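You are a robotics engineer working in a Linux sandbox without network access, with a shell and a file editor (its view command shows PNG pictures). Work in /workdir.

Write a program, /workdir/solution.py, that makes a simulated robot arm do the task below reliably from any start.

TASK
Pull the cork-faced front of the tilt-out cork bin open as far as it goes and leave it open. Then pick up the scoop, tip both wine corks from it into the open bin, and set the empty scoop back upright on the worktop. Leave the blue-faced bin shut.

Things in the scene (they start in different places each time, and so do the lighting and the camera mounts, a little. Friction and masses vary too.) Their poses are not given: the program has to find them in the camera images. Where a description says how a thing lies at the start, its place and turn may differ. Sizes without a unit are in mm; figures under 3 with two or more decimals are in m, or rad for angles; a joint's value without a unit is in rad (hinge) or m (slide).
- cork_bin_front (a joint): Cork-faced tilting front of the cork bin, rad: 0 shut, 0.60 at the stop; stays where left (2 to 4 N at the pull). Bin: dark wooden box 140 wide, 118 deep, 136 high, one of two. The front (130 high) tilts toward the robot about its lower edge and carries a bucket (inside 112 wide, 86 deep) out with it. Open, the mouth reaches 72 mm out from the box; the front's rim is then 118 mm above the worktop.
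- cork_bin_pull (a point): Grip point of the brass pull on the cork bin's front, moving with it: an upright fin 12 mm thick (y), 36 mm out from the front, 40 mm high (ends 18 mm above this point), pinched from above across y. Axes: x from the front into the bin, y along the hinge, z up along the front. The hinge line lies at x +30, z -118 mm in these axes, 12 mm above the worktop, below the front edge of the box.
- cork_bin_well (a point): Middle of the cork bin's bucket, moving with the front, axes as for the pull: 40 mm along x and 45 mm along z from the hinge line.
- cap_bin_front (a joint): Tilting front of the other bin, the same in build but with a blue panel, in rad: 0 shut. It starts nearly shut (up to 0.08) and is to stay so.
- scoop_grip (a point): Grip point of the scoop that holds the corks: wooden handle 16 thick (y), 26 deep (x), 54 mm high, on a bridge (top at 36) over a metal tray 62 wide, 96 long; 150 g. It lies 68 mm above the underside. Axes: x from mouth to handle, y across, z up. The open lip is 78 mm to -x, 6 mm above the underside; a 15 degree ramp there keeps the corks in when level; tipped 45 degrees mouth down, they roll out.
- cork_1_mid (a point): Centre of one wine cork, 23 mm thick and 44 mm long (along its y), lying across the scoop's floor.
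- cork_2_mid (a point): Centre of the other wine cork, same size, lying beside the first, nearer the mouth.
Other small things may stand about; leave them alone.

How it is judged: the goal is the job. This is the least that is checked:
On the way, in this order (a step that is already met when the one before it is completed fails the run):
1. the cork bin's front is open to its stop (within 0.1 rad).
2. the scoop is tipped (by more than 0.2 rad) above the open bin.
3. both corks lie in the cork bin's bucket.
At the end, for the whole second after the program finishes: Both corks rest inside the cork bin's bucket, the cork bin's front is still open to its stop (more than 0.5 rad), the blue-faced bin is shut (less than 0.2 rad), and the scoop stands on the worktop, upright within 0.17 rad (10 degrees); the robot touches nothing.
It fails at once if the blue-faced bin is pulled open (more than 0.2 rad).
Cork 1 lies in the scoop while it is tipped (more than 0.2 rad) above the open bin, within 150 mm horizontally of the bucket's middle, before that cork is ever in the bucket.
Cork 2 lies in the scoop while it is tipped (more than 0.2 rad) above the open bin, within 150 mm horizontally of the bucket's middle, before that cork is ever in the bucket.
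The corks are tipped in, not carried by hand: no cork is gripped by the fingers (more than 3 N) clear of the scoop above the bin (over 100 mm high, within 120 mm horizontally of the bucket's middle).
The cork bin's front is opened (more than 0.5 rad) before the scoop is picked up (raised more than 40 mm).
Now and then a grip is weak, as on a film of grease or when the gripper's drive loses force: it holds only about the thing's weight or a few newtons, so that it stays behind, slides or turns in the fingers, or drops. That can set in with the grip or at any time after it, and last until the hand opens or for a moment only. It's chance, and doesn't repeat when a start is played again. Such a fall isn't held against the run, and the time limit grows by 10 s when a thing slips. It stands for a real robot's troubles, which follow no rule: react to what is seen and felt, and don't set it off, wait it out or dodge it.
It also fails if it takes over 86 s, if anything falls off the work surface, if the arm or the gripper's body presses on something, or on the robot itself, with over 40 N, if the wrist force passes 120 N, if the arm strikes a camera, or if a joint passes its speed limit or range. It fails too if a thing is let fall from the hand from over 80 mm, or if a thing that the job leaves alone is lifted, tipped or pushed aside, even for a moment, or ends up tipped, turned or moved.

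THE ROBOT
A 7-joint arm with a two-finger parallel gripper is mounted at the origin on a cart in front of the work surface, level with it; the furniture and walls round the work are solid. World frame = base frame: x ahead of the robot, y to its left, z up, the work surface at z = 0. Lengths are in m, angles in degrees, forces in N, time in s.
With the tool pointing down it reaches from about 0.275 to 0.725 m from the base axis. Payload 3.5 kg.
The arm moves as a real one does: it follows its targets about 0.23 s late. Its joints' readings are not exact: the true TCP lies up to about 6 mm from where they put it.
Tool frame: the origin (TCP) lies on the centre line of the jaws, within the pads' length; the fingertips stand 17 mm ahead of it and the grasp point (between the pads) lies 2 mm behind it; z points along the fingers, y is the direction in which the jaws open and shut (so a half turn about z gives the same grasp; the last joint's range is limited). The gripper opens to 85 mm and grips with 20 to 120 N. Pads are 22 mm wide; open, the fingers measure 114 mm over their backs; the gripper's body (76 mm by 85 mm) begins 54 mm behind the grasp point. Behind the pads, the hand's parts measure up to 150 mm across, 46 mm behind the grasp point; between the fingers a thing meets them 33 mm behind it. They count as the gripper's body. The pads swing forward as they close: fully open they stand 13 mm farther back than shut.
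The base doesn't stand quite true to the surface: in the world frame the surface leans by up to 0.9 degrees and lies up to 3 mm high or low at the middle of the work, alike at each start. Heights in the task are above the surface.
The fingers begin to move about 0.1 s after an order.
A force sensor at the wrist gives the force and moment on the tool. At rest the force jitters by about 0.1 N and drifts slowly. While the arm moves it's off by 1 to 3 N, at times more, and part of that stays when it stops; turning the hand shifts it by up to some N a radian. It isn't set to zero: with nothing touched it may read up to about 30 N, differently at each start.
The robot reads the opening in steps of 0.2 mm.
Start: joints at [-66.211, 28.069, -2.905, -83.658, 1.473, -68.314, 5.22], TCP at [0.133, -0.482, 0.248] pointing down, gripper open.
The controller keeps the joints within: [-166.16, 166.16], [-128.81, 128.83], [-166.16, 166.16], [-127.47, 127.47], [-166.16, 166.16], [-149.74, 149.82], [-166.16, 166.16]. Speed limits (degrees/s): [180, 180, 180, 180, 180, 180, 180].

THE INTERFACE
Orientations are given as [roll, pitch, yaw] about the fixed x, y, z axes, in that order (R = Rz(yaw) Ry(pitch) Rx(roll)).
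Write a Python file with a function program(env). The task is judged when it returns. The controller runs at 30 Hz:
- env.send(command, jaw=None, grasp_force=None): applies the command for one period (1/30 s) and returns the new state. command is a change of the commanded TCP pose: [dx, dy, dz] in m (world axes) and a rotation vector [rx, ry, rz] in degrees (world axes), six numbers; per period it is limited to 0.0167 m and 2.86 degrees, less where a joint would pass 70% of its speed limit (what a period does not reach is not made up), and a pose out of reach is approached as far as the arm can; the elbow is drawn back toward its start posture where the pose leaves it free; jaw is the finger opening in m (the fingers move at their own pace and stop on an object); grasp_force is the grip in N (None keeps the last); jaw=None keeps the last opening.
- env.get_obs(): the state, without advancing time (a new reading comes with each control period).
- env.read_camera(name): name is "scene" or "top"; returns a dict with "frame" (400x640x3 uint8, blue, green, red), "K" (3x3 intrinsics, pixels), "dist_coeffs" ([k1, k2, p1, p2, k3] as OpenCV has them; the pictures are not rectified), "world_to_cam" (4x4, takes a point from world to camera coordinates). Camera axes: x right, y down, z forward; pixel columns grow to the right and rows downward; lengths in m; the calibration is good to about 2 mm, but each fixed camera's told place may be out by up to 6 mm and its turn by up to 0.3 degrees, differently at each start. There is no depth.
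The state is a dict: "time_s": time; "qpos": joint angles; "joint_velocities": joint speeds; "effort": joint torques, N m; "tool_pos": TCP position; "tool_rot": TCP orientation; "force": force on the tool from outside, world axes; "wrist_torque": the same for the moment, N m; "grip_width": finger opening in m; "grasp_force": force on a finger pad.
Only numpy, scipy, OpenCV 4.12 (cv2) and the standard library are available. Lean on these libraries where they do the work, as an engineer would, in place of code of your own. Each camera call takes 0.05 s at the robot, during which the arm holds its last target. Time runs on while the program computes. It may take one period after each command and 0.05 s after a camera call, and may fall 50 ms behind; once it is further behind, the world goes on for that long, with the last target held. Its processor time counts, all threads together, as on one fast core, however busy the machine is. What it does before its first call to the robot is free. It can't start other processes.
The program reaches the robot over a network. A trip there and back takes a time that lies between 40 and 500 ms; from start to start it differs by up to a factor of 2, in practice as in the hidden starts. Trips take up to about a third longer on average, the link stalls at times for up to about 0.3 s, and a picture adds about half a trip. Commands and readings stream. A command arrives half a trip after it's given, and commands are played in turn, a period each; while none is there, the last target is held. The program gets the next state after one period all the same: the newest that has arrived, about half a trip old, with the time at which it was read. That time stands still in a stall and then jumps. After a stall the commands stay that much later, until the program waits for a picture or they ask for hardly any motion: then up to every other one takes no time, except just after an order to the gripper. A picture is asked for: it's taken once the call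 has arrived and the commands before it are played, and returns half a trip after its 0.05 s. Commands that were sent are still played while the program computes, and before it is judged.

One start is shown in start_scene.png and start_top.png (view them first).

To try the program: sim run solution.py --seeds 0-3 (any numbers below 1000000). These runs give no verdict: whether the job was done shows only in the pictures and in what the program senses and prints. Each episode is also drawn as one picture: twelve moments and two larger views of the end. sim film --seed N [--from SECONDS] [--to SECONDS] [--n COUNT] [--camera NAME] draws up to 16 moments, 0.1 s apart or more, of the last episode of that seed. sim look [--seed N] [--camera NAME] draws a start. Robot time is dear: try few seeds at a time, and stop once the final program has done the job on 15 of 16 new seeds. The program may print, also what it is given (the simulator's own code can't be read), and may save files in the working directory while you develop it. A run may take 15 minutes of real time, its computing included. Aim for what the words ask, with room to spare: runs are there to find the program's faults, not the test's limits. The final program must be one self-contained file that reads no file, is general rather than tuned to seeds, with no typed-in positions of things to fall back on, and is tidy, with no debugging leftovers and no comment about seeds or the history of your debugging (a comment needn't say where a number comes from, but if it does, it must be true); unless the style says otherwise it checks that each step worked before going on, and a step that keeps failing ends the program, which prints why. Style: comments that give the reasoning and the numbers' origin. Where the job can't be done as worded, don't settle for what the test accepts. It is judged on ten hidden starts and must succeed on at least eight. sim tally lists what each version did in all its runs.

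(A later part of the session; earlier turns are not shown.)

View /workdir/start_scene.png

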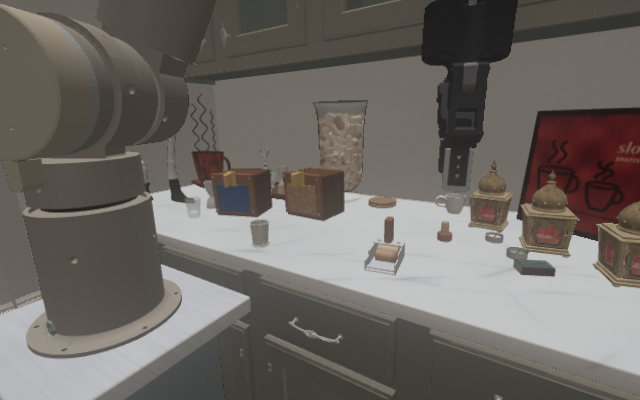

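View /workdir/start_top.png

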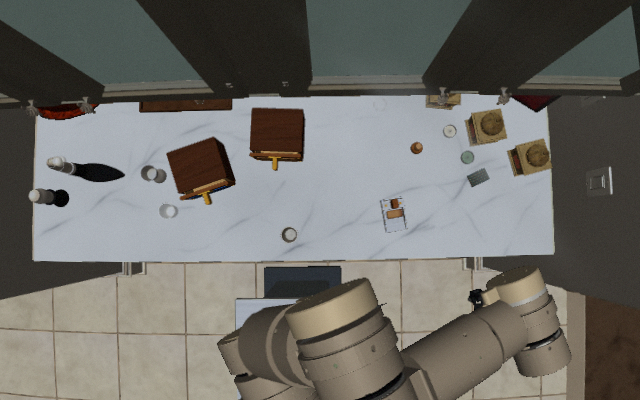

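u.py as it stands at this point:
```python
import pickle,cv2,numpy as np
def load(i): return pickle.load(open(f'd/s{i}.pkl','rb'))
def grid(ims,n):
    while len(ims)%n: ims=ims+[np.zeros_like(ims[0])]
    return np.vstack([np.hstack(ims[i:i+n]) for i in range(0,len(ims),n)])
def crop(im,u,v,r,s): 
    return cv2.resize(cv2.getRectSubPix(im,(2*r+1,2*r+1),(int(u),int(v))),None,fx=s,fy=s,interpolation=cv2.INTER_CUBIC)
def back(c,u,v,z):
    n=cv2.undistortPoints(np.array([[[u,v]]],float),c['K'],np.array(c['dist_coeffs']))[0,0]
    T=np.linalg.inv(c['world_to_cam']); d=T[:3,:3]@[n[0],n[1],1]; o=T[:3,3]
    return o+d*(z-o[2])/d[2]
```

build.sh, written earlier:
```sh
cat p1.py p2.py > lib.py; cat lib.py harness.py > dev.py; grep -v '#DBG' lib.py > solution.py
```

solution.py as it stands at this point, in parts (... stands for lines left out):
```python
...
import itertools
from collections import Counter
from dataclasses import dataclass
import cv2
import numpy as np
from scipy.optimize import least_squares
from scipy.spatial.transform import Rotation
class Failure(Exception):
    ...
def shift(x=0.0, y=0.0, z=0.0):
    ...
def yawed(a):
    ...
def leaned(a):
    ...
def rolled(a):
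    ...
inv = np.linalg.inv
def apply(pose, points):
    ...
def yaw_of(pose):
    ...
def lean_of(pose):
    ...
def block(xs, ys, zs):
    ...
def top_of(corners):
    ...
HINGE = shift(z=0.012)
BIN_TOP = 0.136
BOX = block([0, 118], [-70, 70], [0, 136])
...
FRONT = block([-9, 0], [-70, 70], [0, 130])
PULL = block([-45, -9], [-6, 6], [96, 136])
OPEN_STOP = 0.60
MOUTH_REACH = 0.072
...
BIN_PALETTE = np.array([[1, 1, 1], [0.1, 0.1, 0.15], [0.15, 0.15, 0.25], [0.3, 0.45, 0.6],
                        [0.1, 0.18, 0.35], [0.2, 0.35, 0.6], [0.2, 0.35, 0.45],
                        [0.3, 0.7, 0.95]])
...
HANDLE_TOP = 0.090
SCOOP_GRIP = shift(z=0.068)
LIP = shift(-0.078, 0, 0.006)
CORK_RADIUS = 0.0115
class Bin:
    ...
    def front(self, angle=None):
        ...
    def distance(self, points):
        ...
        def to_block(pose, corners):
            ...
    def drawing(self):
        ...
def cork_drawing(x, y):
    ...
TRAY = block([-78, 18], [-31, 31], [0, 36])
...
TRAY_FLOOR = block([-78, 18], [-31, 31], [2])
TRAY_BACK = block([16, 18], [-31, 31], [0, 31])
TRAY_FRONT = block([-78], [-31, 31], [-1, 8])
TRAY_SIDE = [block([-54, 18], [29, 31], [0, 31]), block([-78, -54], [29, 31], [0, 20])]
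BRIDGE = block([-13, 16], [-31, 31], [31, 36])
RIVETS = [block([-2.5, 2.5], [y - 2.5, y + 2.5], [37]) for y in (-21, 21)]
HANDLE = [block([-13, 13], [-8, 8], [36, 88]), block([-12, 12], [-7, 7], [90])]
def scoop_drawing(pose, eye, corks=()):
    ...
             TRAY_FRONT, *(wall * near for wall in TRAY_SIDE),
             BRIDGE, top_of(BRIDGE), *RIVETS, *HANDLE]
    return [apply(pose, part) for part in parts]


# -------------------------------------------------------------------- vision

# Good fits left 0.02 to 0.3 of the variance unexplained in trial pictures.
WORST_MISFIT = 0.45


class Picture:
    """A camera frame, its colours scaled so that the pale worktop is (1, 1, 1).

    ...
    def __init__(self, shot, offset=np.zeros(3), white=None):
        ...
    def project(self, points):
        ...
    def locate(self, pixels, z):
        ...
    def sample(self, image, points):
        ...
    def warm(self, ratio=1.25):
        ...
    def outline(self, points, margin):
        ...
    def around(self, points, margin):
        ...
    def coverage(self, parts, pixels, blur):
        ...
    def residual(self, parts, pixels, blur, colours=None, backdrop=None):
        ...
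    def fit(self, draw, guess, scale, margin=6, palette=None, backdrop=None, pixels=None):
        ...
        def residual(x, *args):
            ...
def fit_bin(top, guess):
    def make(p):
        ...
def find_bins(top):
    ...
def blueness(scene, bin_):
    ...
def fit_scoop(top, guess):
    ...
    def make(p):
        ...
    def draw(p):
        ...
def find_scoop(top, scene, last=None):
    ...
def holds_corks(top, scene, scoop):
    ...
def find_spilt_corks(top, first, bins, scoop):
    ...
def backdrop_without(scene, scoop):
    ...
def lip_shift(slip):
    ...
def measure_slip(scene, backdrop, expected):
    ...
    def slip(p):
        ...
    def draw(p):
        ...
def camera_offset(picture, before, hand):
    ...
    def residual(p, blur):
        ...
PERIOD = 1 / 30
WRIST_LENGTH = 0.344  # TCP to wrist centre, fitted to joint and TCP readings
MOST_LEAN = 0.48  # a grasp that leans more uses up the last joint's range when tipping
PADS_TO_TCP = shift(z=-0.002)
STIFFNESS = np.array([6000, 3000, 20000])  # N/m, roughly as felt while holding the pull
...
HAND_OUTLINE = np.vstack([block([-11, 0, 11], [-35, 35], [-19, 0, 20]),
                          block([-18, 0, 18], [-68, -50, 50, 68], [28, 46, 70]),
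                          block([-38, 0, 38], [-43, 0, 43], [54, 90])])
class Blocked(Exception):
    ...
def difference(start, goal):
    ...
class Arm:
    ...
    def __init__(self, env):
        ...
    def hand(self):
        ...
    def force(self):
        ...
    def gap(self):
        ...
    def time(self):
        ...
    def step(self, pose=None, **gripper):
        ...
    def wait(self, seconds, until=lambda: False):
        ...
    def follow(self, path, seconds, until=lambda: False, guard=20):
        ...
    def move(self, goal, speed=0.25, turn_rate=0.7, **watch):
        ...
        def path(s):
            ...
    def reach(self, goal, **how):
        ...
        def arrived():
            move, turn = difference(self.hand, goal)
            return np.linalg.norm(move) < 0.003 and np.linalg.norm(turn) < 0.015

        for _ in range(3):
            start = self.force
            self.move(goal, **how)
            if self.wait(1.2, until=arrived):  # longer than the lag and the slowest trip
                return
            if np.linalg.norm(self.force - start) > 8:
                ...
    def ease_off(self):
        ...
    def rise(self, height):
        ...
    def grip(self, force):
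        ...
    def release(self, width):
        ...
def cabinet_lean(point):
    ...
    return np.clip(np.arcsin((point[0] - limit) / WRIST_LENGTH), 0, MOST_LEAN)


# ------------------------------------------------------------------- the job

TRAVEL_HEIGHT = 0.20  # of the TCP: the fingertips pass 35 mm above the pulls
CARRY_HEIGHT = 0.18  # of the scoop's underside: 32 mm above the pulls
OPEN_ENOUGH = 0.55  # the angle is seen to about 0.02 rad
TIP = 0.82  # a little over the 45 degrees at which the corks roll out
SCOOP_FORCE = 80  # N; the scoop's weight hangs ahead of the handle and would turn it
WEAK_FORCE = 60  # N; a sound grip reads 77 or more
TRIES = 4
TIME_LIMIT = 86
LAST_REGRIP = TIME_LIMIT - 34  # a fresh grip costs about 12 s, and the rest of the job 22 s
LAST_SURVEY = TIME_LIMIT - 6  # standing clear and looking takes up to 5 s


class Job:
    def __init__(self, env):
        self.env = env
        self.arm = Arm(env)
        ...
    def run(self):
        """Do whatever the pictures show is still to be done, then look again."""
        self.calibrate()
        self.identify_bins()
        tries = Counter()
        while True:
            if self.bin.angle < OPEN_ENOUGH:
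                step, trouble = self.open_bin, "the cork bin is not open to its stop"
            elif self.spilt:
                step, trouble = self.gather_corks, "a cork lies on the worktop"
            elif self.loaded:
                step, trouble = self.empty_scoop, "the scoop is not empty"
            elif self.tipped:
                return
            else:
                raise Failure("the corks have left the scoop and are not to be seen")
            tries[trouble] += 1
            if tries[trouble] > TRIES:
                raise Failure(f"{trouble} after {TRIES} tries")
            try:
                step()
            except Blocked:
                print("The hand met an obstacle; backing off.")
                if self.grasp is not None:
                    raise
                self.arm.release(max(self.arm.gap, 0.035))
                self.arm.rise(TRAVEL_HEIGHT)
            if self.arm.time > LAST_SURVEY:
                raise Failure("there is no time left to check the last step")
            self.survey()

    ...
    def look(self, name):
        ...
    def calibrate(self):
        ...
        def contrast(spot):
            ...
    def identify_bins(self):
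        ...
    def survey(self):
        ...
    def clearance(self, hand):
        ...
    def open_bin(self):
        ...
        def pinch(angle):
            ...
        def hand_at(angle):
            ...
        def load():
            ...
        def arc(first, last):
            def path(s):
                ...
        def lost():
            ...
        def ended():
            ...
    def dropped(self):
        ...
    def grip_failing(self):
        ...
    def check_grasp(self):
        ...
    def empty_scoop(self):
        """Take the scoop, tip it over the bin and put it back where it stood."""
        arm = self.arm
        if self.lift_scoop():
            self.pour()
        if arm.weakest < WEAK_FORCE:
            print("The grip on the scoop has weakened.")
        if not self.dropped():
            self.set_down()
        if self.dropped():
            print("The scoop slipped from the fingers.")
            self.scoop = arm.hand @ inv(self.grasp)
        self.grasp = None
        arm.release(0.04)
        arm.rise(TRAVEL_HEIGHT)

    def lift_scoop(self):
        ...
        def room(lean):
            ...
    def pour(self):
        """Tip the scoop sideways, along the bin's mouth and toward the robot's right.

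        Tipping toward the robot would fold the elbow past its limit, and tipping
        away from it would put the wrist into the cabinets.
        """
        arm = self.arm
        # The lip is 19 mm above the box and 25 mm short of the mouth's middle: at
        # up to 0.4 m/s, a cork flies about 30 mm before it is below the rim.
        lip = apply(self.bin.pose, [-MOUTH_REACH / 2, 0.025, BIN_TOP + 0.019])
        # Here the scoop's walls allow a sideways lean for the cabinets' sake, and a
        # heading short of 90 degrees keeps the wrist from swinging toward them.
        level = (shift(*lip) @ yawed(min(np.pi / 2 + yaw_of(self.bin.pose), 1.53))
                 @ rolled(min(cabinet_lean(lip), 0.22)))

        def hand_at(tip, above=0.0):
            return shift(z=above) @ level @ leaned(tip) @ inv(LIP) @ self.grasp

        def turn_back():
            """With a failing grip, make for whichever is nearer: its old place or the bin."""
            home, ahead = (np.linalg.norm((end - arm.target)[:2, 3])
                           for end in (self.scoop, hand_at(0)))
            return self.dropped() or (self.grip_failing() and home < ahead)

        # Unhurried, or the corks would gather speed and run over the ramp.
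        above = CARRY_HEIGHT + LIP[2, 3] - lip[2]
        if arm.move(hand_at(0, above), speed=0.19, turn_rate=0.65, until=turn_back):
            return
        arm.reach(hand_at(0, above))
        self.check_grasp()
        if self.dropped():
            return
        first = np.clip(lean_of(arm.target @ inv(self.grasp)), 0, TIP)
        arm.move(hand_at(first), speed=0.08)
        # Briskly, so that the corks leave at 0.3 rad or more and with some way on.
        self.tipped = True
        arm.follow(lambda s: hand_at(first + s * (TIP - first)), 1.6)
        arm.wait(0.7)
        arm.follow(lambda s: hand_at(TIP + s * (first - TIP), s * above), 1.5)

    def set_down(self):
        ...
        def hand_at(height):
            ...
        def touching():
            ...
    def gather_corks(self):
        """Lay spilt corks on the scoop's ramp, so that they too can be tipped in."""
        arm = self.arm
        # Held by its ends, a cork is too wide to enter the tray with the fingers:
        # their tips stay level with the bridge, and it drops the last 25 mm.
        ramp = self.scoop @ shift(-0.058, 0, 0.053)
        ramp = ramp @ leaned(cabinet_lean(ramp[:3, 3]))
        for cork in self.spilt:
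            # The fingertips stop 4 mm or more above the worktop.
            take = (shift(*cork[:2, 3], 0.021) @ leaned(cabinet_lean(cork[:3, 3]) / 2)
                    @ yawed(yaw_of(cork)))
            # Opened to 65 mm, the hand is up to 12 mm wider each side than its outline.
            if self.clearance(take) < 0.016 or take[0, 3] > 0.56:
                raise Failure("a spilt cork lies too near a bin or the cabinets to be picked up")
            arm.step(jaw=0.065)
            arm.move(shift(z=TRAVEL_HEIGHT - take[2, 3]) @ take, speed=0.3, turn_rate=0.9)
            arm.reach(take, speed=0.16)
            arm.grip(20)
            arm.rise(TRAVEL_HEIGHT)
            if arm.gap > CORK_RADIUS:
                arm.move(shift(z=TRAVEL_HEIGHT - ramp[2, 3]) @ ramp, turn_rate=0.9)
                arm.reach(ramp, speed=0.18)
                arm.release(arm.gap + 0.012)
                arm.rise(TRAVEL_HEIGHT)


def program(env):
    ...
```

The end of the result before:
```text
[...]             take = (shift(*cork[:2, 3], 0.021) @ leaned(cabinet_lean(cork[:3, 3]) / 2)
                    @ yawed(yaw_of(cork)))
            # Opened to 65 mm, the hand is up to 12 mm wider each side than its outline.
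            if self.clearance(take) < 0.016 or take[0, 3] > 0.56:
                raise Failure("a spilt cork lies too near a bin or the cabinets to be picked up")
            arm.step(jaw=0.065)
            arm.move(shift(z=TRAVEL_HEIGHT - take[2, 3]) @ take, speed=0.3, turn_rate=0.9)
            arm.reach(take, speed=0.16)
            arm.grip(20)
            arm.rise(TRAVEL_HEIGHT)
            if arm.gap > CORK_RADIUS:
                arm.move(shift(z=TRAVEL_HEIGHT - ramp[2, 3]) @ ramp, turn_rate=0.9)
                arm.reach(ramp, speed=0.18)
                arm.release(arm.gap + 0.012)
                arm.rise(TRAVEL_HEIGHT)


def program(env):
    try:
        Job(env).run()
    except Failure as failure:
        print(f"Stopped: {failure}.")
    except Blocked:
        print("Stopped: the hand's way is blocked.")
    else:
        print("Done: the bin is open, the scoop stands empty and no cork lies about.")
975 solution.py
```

```bash
cd /workdir; python3 - <<'E'
s=open('p2.py').read()
s=s.replace('''        if self.lift_scoop():
            self.pour()
''','''        if self.lift_scoop():
            try:
                self.pour()
            except Blocked:
                print("The scoop has met an obstacle; taking it back.")
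                arm.rise(arm.target[2, 3] + 0.04)
''')
s=s.replace("OPEN_ENOUGH = 0.55  # the angle is seen to about 0.02 rad","OPEN_ENOUGH = 0.565  # a front at its stop is seen at 0.58 to 0.60")
s=s.replace('''after {TRIES} tries")
''','''after {TRIES} tries")
            if self.tipped and self.arm.time > LAST_POUR:
                raise Failure(f"{trouble}, and there is no time to tip the scoop again")
''')
s=s.replace("LAST_SURVEY = ","LAST_POUR = TIME_LIMIT - 25  # taking, tipping and putting back the scoop takes about 25 s\nLAST_SURVEY = ")
s=s.replace("stop 4 mm or more above","stop a few mm above").replace("# Briskly, so that the corks leave at 0.3 rad or more and with some way on.","# Briskly: tipped slowly, the corks could coast over the ramp while the scoop\n        # is still nearly level.  In 1.6 s, a rolling cylinder leaves at about 0.3 rad.")
s=s.replace("- start) > 8:","- start) > 10:  # more than the sensor drifts in a move")
open('p2.py','w').write(s)
s=open('p1.py').read()
s=s.replace("left 0.02 to 0.3 of","left 0.02 to 0.37 of")
open('p1.py','w').write(s)
E
sh build.sh; grep -c DBG solution.py; sim run solution.py --seeds 100-107
```

```text
0
seed 100: ran (48.98 s, 3.13 s of it while the program computed)
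  peaks (forces smoothed over 0.04 s; joint_speed as a share of its limit): {'wrist_N': 28.08, 'joint_speed': 0.46}
  printed:
    The scoop has moved in the fingers.
    Done: the bin is open, the scoop stands empty and no cork lies about.
seed 101: ran (44.7 s, 2.78 s of it while the program computed)
  peaks (forces smoothed over 0.04 s; joint_speed as a share of its limit): {'wrist_N': 33.05, 'joint_speed': 0.35}
  printed:
    Done: the bin is open, the scoop stands empty and no cork lies about.
seed 102: ran (47.59 s, 2.77 s of it while the program computed)
  peaks (forces smoothed over 0.04 s; joint_speed as a share of its limit): {'wrist_N': 25.3, 'joint_speed': 0.47}
  printed:
    Done: the bin is open, the scoop stands empty and no cork lies about.
seed 103: ran (46.35 s, 3.16 s of it while the program computed)
  peaks (forces smoothed over 0.04 s; joint_speed as a share of its limit): {'wrist_N': 26.25, 'joint_speed': 0.36}
  printed:
    Done: the bin is open, the scoop stands empty and no cork lies about.
seed 104: ran (50.06 s, 2.91 s of it while the program computed)
  peaks (forces smoothed over 0.04 s; joint_speed as a share of its limit): {'wrist_N': 28.86, 'joint_speed': 0.44}
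  printed:
    Done: the bin is open, the scoop stands empty and no cork lies about.
seed 105: ran (47.93 s, 2.92 s of it while the program computed)
  peaks (forces smoothed over 0.04 s; joint_speed as a share of its limit): {'wrist_N': 33.02, 'joint_speed': 0.46}
  printed:
    The scoop has moved in the fingers.
    Done: the bin is open, the scoop stands empty and no cork lies about.
seed 106: ran (45.23 s, 2.88 s of it while the program computed)
  peaks (forces smoothed over 0.04 s; joint_speed as a share of its limit): {'wrist_N': 25.36, 'joint_speed': 0.49}
  printed:
    Done: the bin is open, the scoop stands empty and no cork lies about.
seed 107: ran (46.09 s, 2.33 s of it while the program computed)
  peaks (forces smoothed over 0.04 s; joint_speed as a share of its limit): {'wrist_N': 30.42, 'joint_speed': 0.41}
  printed:
    Done: the bin is open, the scoop stands empty and no cork lies about.
seed 100 drawn, picture: /workdir/pics/film_61_100.png
seed 101 drawn, picture: /workdir/pics/film_61_101.png
seed 102 drawn, picture: /workdir/pics/film_61_102.png
seed 103 drawn, picture: /workdir/pics/film_61_103.png
seed 104 drawn, picture: /workdir/pics/film_61_104.png
seed 105 drawn, picture: /workdir/pics/film_61_105.png
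seed 106 drawn, picture: /workdir/pics/film_61_106.png
seed 107 drawn, picture: /workdir/pics/film_61_107.png
8 run
```

```bash
cd /workdir; cat > ends.py <<'E'
import sys,glob
from u import *
ims=[]
for s in range(int(sys.argv[1]),int(sys.argv[2])+1):
    f=cv2.imread(sorted(glob.glob(f'pics/film_*_{s}.png'))[-1])
    im=cv2.resize(f[820:985,120:480],None,fx=2.2,fy=2.2,interpolation=cv2.INTER_CUBIC);cv2.putText(im,str(s),(3,25),0,.8,(0,0,255),2);ims.append(im)
cv2.imwrite('a.png',grid(ims,2))
E
python3 ends.py 100 107
```

View /workdir/a.png

View /workdir/pics/film_61_100.png

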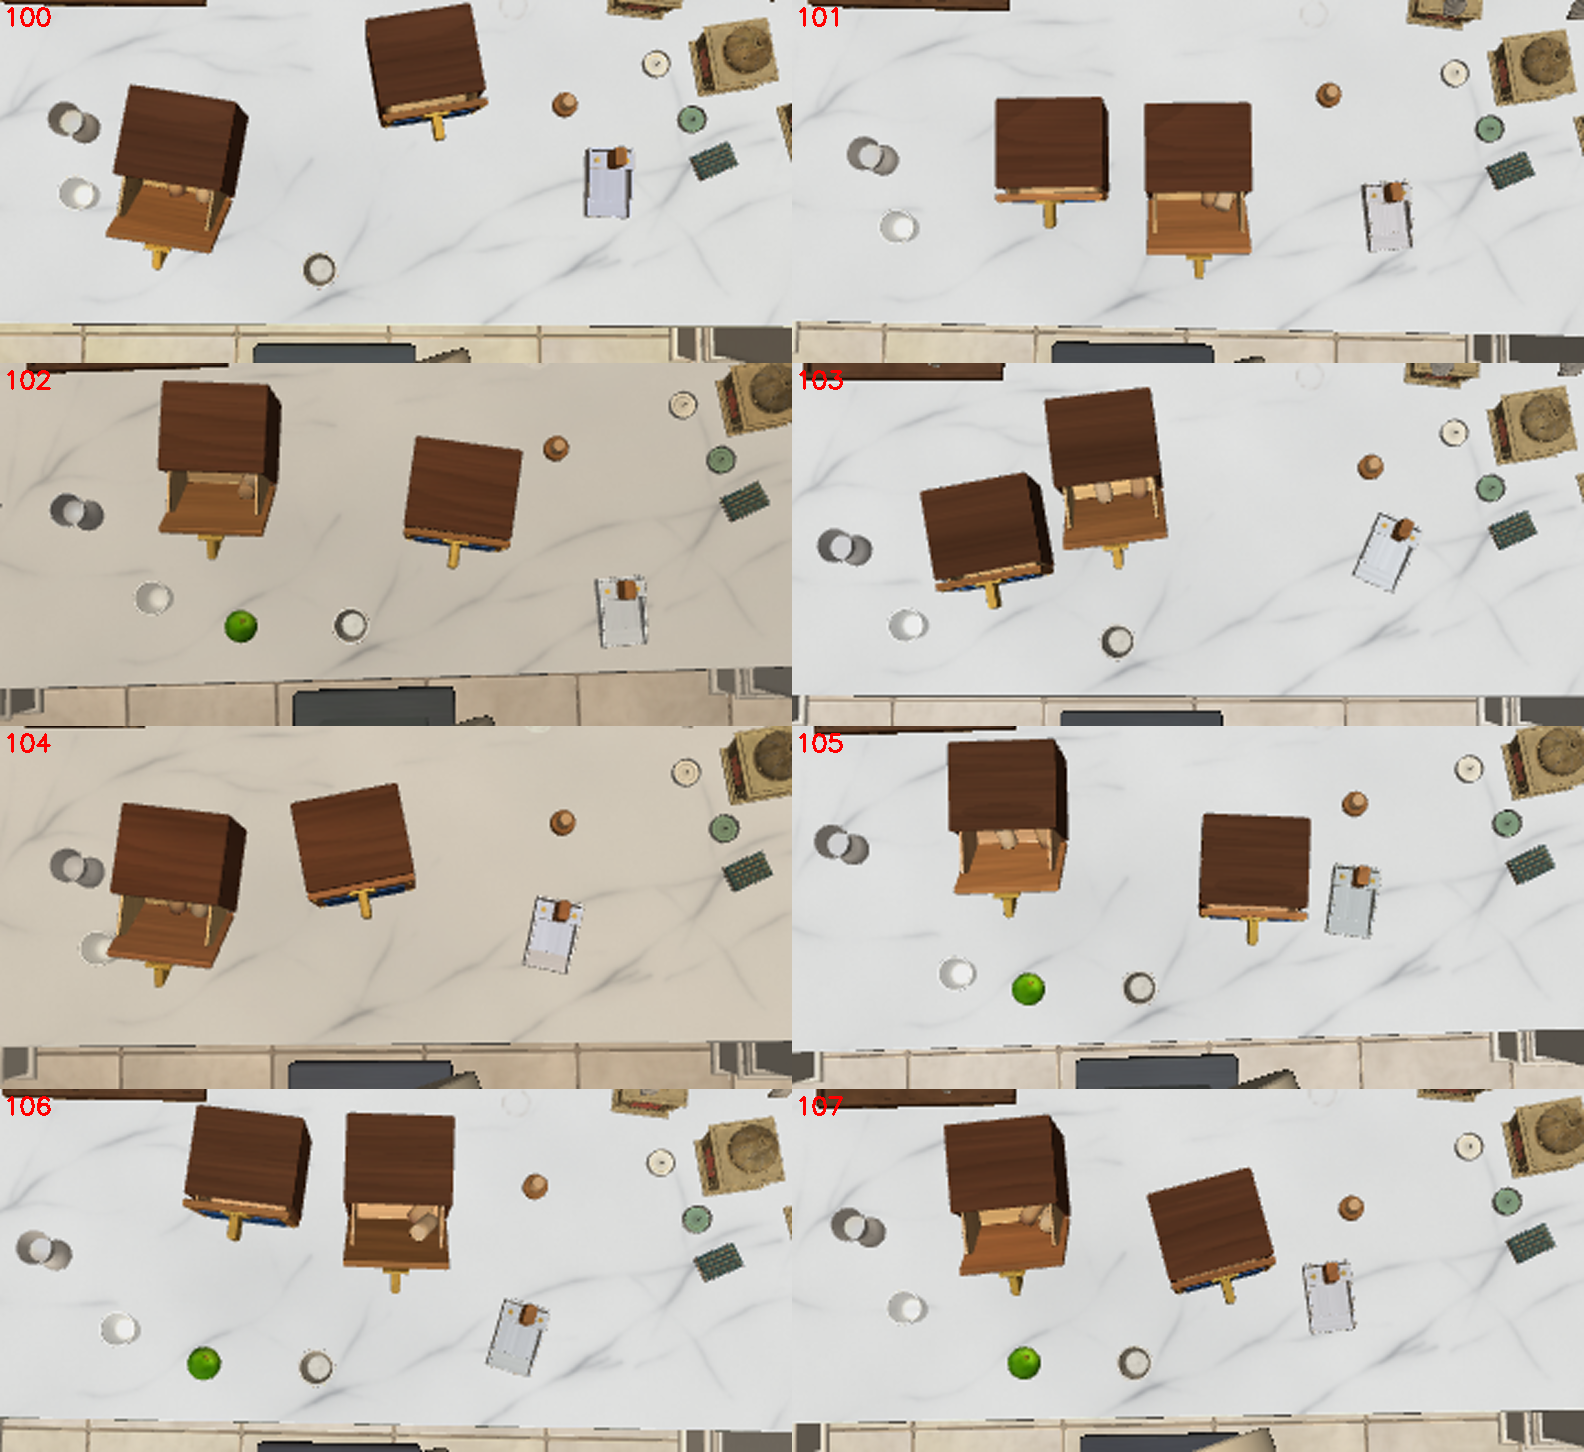

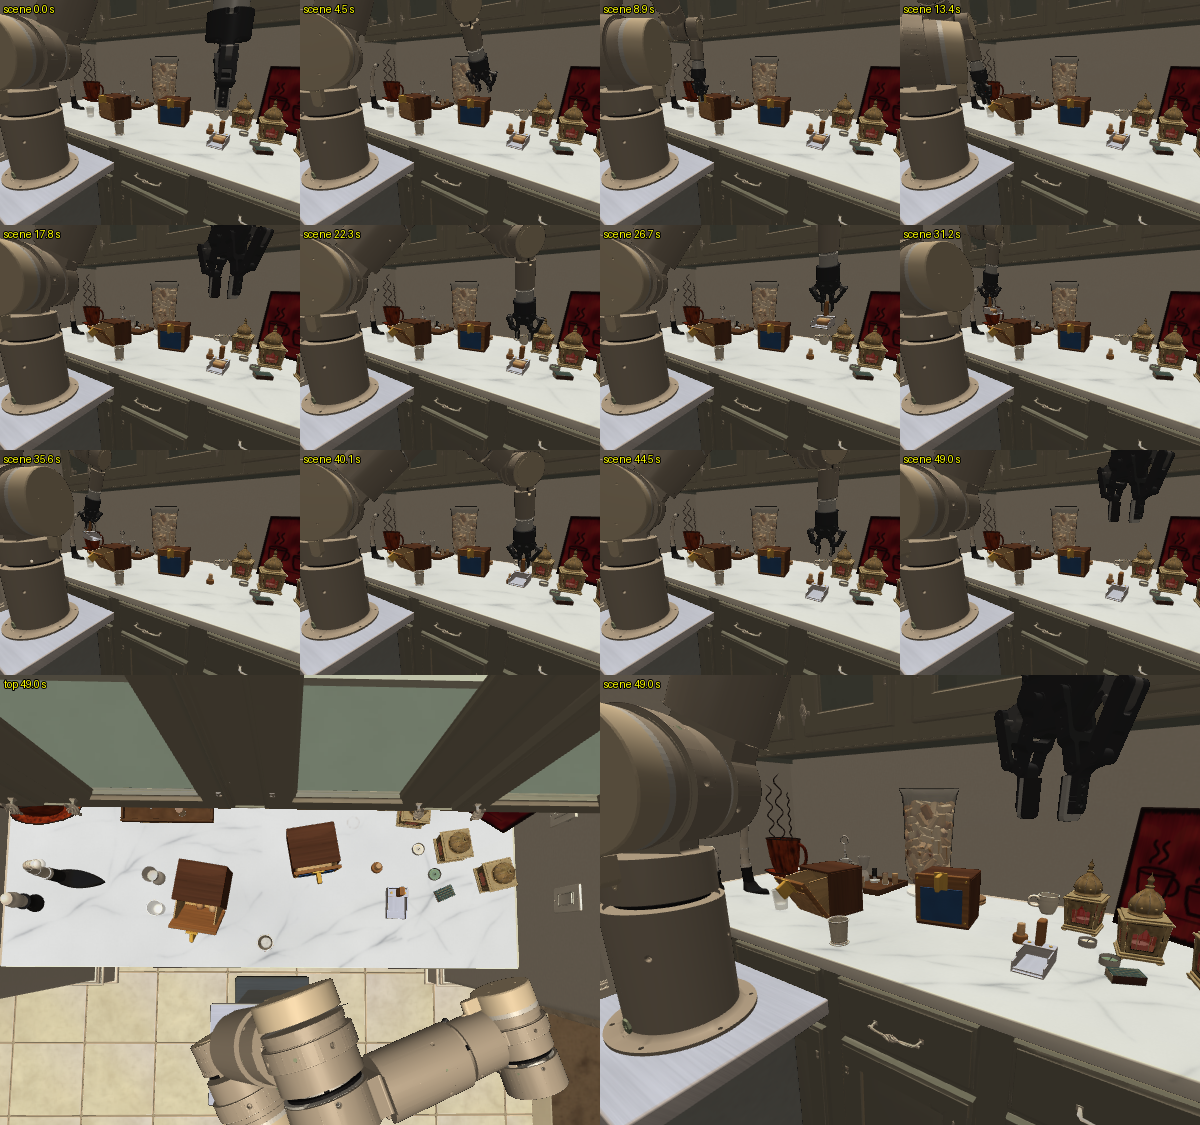

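```bash
cd /workdir; sim run solution.py --seeds 108-115 | grep -v drawn; python3 ends.py 108 115
```

View /workdir/a.png

```text
seed 108: ran (47.47 s, 2.53 s of it while the program computed)
  peaks (forces smoothed over 0.04 s; joint_speed as a share of its limit): {'wrist_N': 25.76, 'joint_speed': 0.4}
  printed:
    Done: the bin is open, the scoop stands empty and no cork lies about.
seed 109: ran (43.67 s, 2.48 s of it while the program computed)
  peaks (forces smoothed over 0.04 s; joint_speed as a share of its limit): {'wrist_N': 26.6, 'joint_speed': 0.46}
  printed:
    Done: the bin is open, the scoop stands empty and no cork lies about.
seed 110: ran (44.31 s, 2.74 s of it while the program computed)
  peaks (forces smoothed over 0.04 s; joint_speed as a share of its limit): {'wrist_N': 23.68, 'joint_speed': 0.47}
  printed:
    Done: the bin is open, the scoop stands empty and no cork lies about.
seed 111: ran (47.37 s, 2.73 s of it while the program computed)
  peaks (forces smoothed over 0.04 s; joint_speed as a share of its limit): {'wrist_N': 32.04, 'joint_speed': 0.38}
  printed:
    Done: the bin is open, the scoop stands empty and no cork lies about.
seed 112: ran (48.86 s, 2.45 s of it while the program computed)
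  peaks (forces smoothed over 0.04 s; joint_speed as a share of its limit): {'wrist_N': 23.42, 'joint_speed': 0.48}
  printed:
    Done: the bin is open, the scoop stands empty and no cork lies about.
seed 113: ran (46.88 s, 2.83 s of it while the program computed)
  peaks (forces smoothed over 0.04 s; joint_speed as a share of its limit): {'wrist_N': 25.96, 'joint_speed': 0.4}
  printed:
    Done: the bin is open, the scoop stands empty and no cork lies about.
seed 114: ran (44.04 s, 3.09 s of it while the program computed)
  peaks (forces smoothed over 0.04 s; joint_speed as a share of its limit): {'wrist_N': 25.71, 'joint_speed': 0.33}
  printed:
    Done: the bin is open, the scoop stands empty and no cork lies about.
seed 115: ran (71.02 s, 5.47 s of it while the program computed)
  peaks (forces smoothed over 0.04 s; joint_speed as a share of its limit): {'wrist_N': 28.04, 'joint_speed': 0.34}
  printed:
    The grip on the scoop has weakened.
    The scoop has moved in the fingers.
    The grip on the scoop has weakened.
    Done: the bin is open, the scoop stands empty and no cork lies about.
8 run
```

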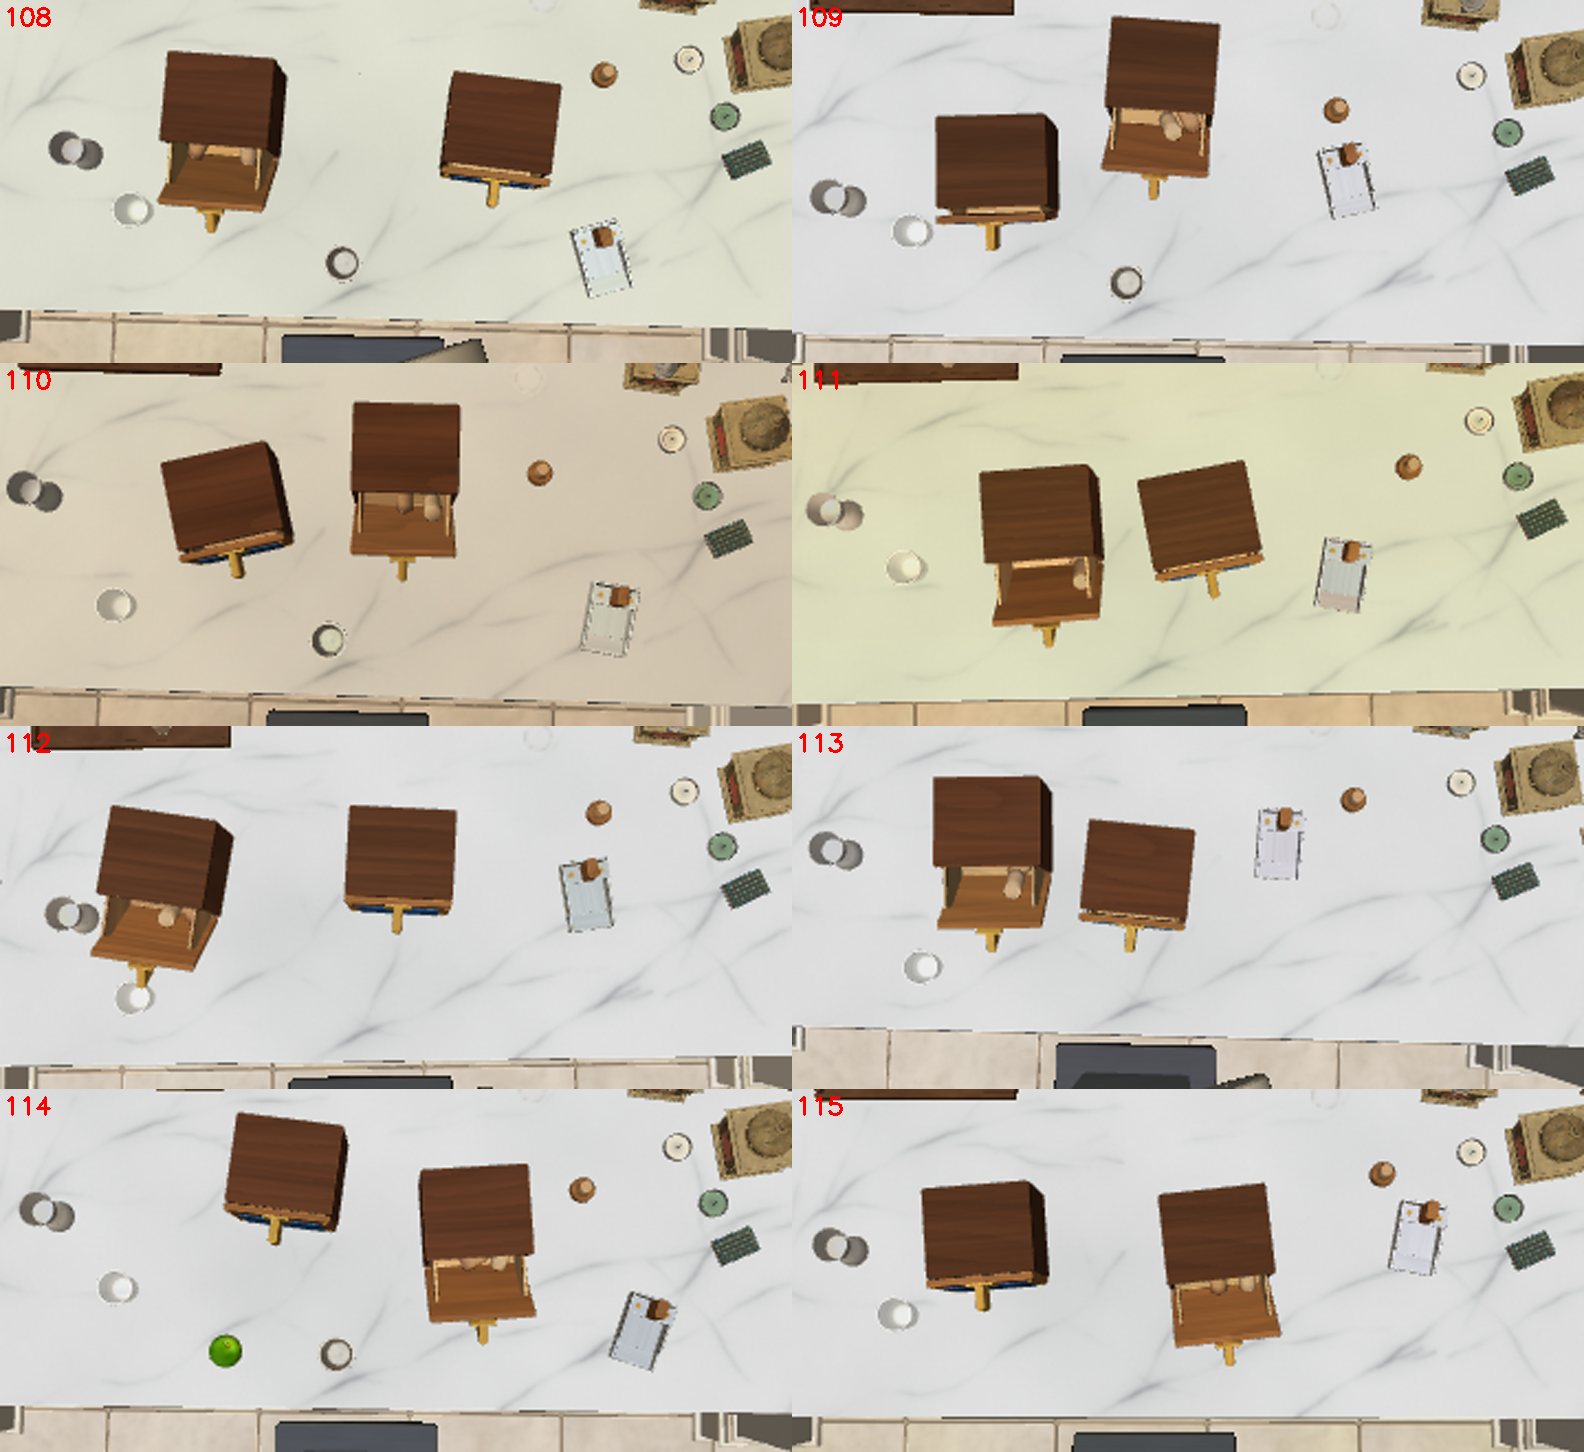

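```bash
cd /workdir; A=$(sim film --seed 112 --from 0 --to 48.8 --n 2 --camera top | awk '{print $2}'); cp $A f1.png; B=$(sim film --seed 112 --from 12 --to 14.4 --n 4 --camera scene | awk '{print $2}'); cp $B f2.png; python3 -c "
import cv2,numpy as np
a,b=cv2.imread('f1.png'),cv2.imread('f2.png');print(a.shape,b.shape)
w=a.shape[1]//2;d=np.hstack([cv2.convertScaleAbs(cv2.absdiff(a[:,:w],a[:,w:]),alpha=4),a[:,:w]*0])
cv2.imwrite('a.png',np.vstack([a,d,b]))"; sim tally | tail -8; sed -n 1,20p solution.py; grep -n -i 'seed\|open(\|pickle' solution.py
```

View /workdir/a.png

```text
(450, 1200, 3) (900, 1200, 3)
version 6, dev.py: 8 runs, on seeds 8,12,14-16,26,28,31; peak wrist force 40 N, highest fall 72 mm, largest shift of a thing to be left alone 0 mm
version 7, inj9.py: 1 runs, on seeds 9; peak wrist force 27 N, highest fall 60 mm, largest shift of a thing to be left alone 0 mm
version 8, inj20.py: 1 runs, on seeds 20; peak wrist force 26 N, highest fall 65 mm, largest shift of a thing to be left alone 0 mm
version 9, inj21.py: 1 runs, on seeds 21; peak wrist force 28 N, highest fall 146 mm, largest shift of a thing to be left alone 0 mm
version 10, inj.py: 1 runs, on seeds 22; peak wrist force 44 N, highest fall 16 mm, largest shift of a thing to be left alone 0 mm
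version 11, inj.py: 1 runs, on seeds 22; peak wrist force 56 N, highest fall 22 mm, largest shift of a thing to be left alone 0 mm
version 12, inj.py: 1 runs, on seeds 22; peak wrist force 46 N, highest fall 62 mm, largest shift of a thing to be left alone 0 mm
version 13, solution.py as it stands: 16 runs, on seeds 100-115; peak wrist force 33 N, highest fall 81 mm, largest shift of a thing to be left alone 0 mm
"""Open the cork bin, tip the scoop's two corks into it and put the scoop back.

Things are located by fitting drawings of them to the camera pictures.  Lengths
are in m and angles in rad.  Sizes come from the task sheet unless a comment
says that they were read off the pictures.
"""
import itertools
from collections import Counter
from dataclasses import dataclass

import cv2
import numpy as np
from scipy.optimize import least_squares
from scipy.spatial.transform import Rotation


class Failure(Exception):
    """A step did not work, and trying again will not help."""
```

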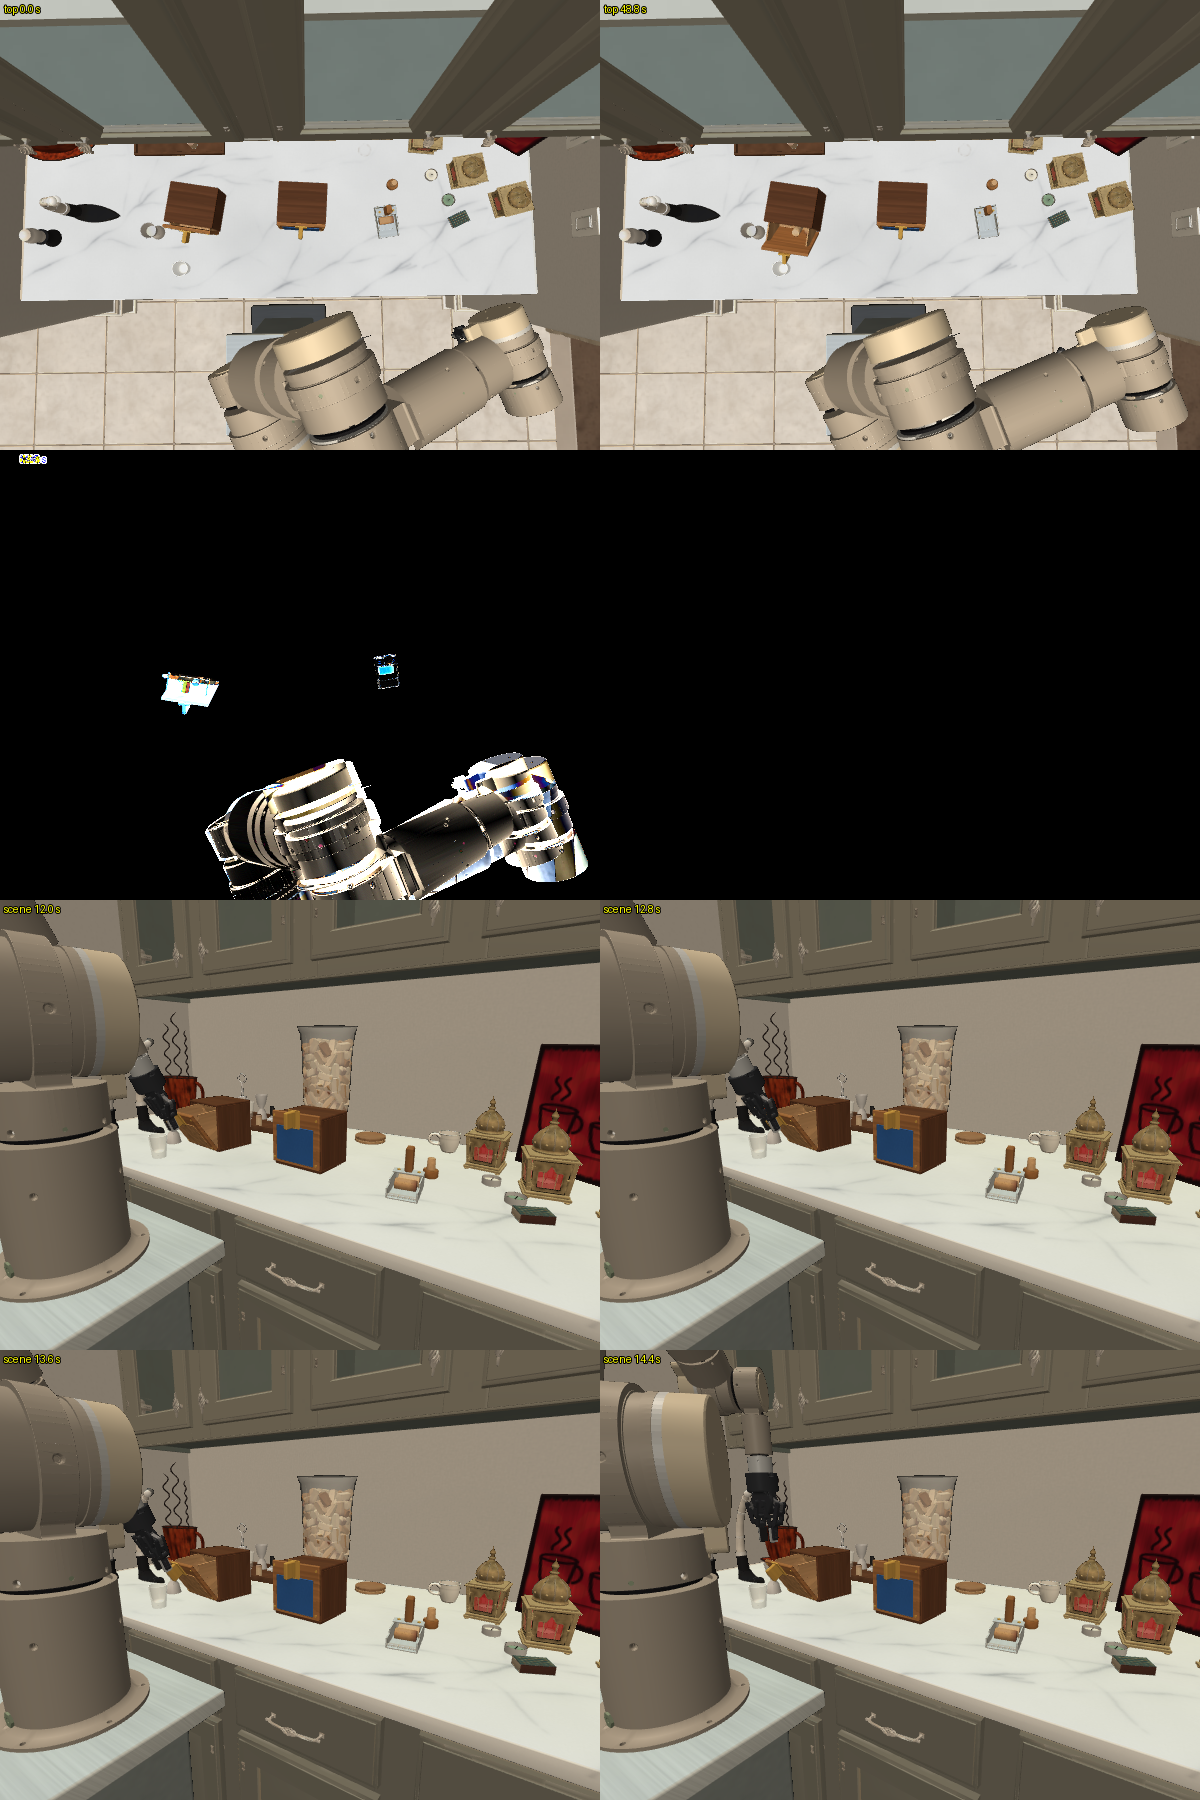

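```bash
cd /workdir; python3 - <<'E'
s=open('p2.py').read()
a=s.index("        # The lip is 19 mm above");b=s.index("        # Here the scoop's walls")
s=s[:a]+'''        # The lip is 25 mm short of the mouth's middle, about as far as a cork flies.
        # To keep the fall short it is only 6 mm above the box, and 5 mm toward the
        # rim, where the sloping front catches the corks sooner.
        lip = apply(self.bin.pose, [-MOUTH_REACH / 2 - 0.005, 0.025, BIN_TOP + 0.006])
'''+s[b:]
s=s.replace('''            return shift(z=above) @ level''','''            # Until tipping has raised its back, which may overhang the other bin,
            # the scoop stays up to 13 mm higher.
            above = max(above, 0.013 * (1 - tip / 0.25))
            return shift(z=above) @ level''')
open('p2.py','w').write(s)
E
sh build.sh; sim run solution.py --seeds 200-205 | grep -v drawn; sim tally | tail -1; python3 ends.py 200 205
```

View /workdir/a.png

```text
seed 200: ran (49.33 s, 2.47 s of it while the program computed)
  peaks (forces smoothed over 0.04 s; joint_speed as a share of its limit): {'wrist_N': 24.84, 'joint_speed': 0.46}
  printed:
    Done: the bin is open, the scoop stands empty and no cork lies about.
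seed 201: ran (46.33 s, 2.5 s of it while the program computed)
  peaks (forces smoothed over 0.04 s; joint_speed as a share of its limit): {'wrist_N': 39.47, 'joint_speed': 0.44}
  printed:
    Done: the bin is open, the scoop stands empty and no cork lies about.
seed 202: ran (45.33 s, 2.3 s of it while the program computed)
  peaks (forces smoothed over 0.04 s; joint_speed as a share of its limit): {'wrist_N': 22.52, 'joint_speed': 0.41}
  printed:
    Done: the bin is open, the scoop stands empty and no cork lies about.
seed 203: ran (47.79 s, 2.55 s of it while the program computed)
  peaks (forces smoothed over 0.04 s; joint_speed as a share of its limit): {'wrist_N': 24.27, 'joint_speed': 0.47}
  printed:
    The scoop has moved in the fingers.
    Done: the bin is open, the scoop stands empty and no cork lies about.
seed 204: ran (49.66 s, 2.9 s of it while the program computed)
  peaks (forces smoothed over 0.04 s; joint_speed as a share of its limit): {'wrist_N': 25.97, 'joint_speed': 0.54}
  printed:
    Done: the bin is open, the scoop stands empty and no cork lies about.
seed 205: ran (46.43 s, 2.48 s of it while the program computed)
  peaks (forces smoothed over 0.04 s; joint_speed as a share of its limit): {'wrist_N': 26.08, 'joint_speed': 0.44}
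  printed:
    Done: the bin is open, the scoop stands empty and no cork lies about.
6 run
version 14, solution.py as it stands: 6 runs, on seeds 200-205; peak wrist force 40 N, highest fall 67 mm, largest shift of a thing to be left alone 0 mm
```

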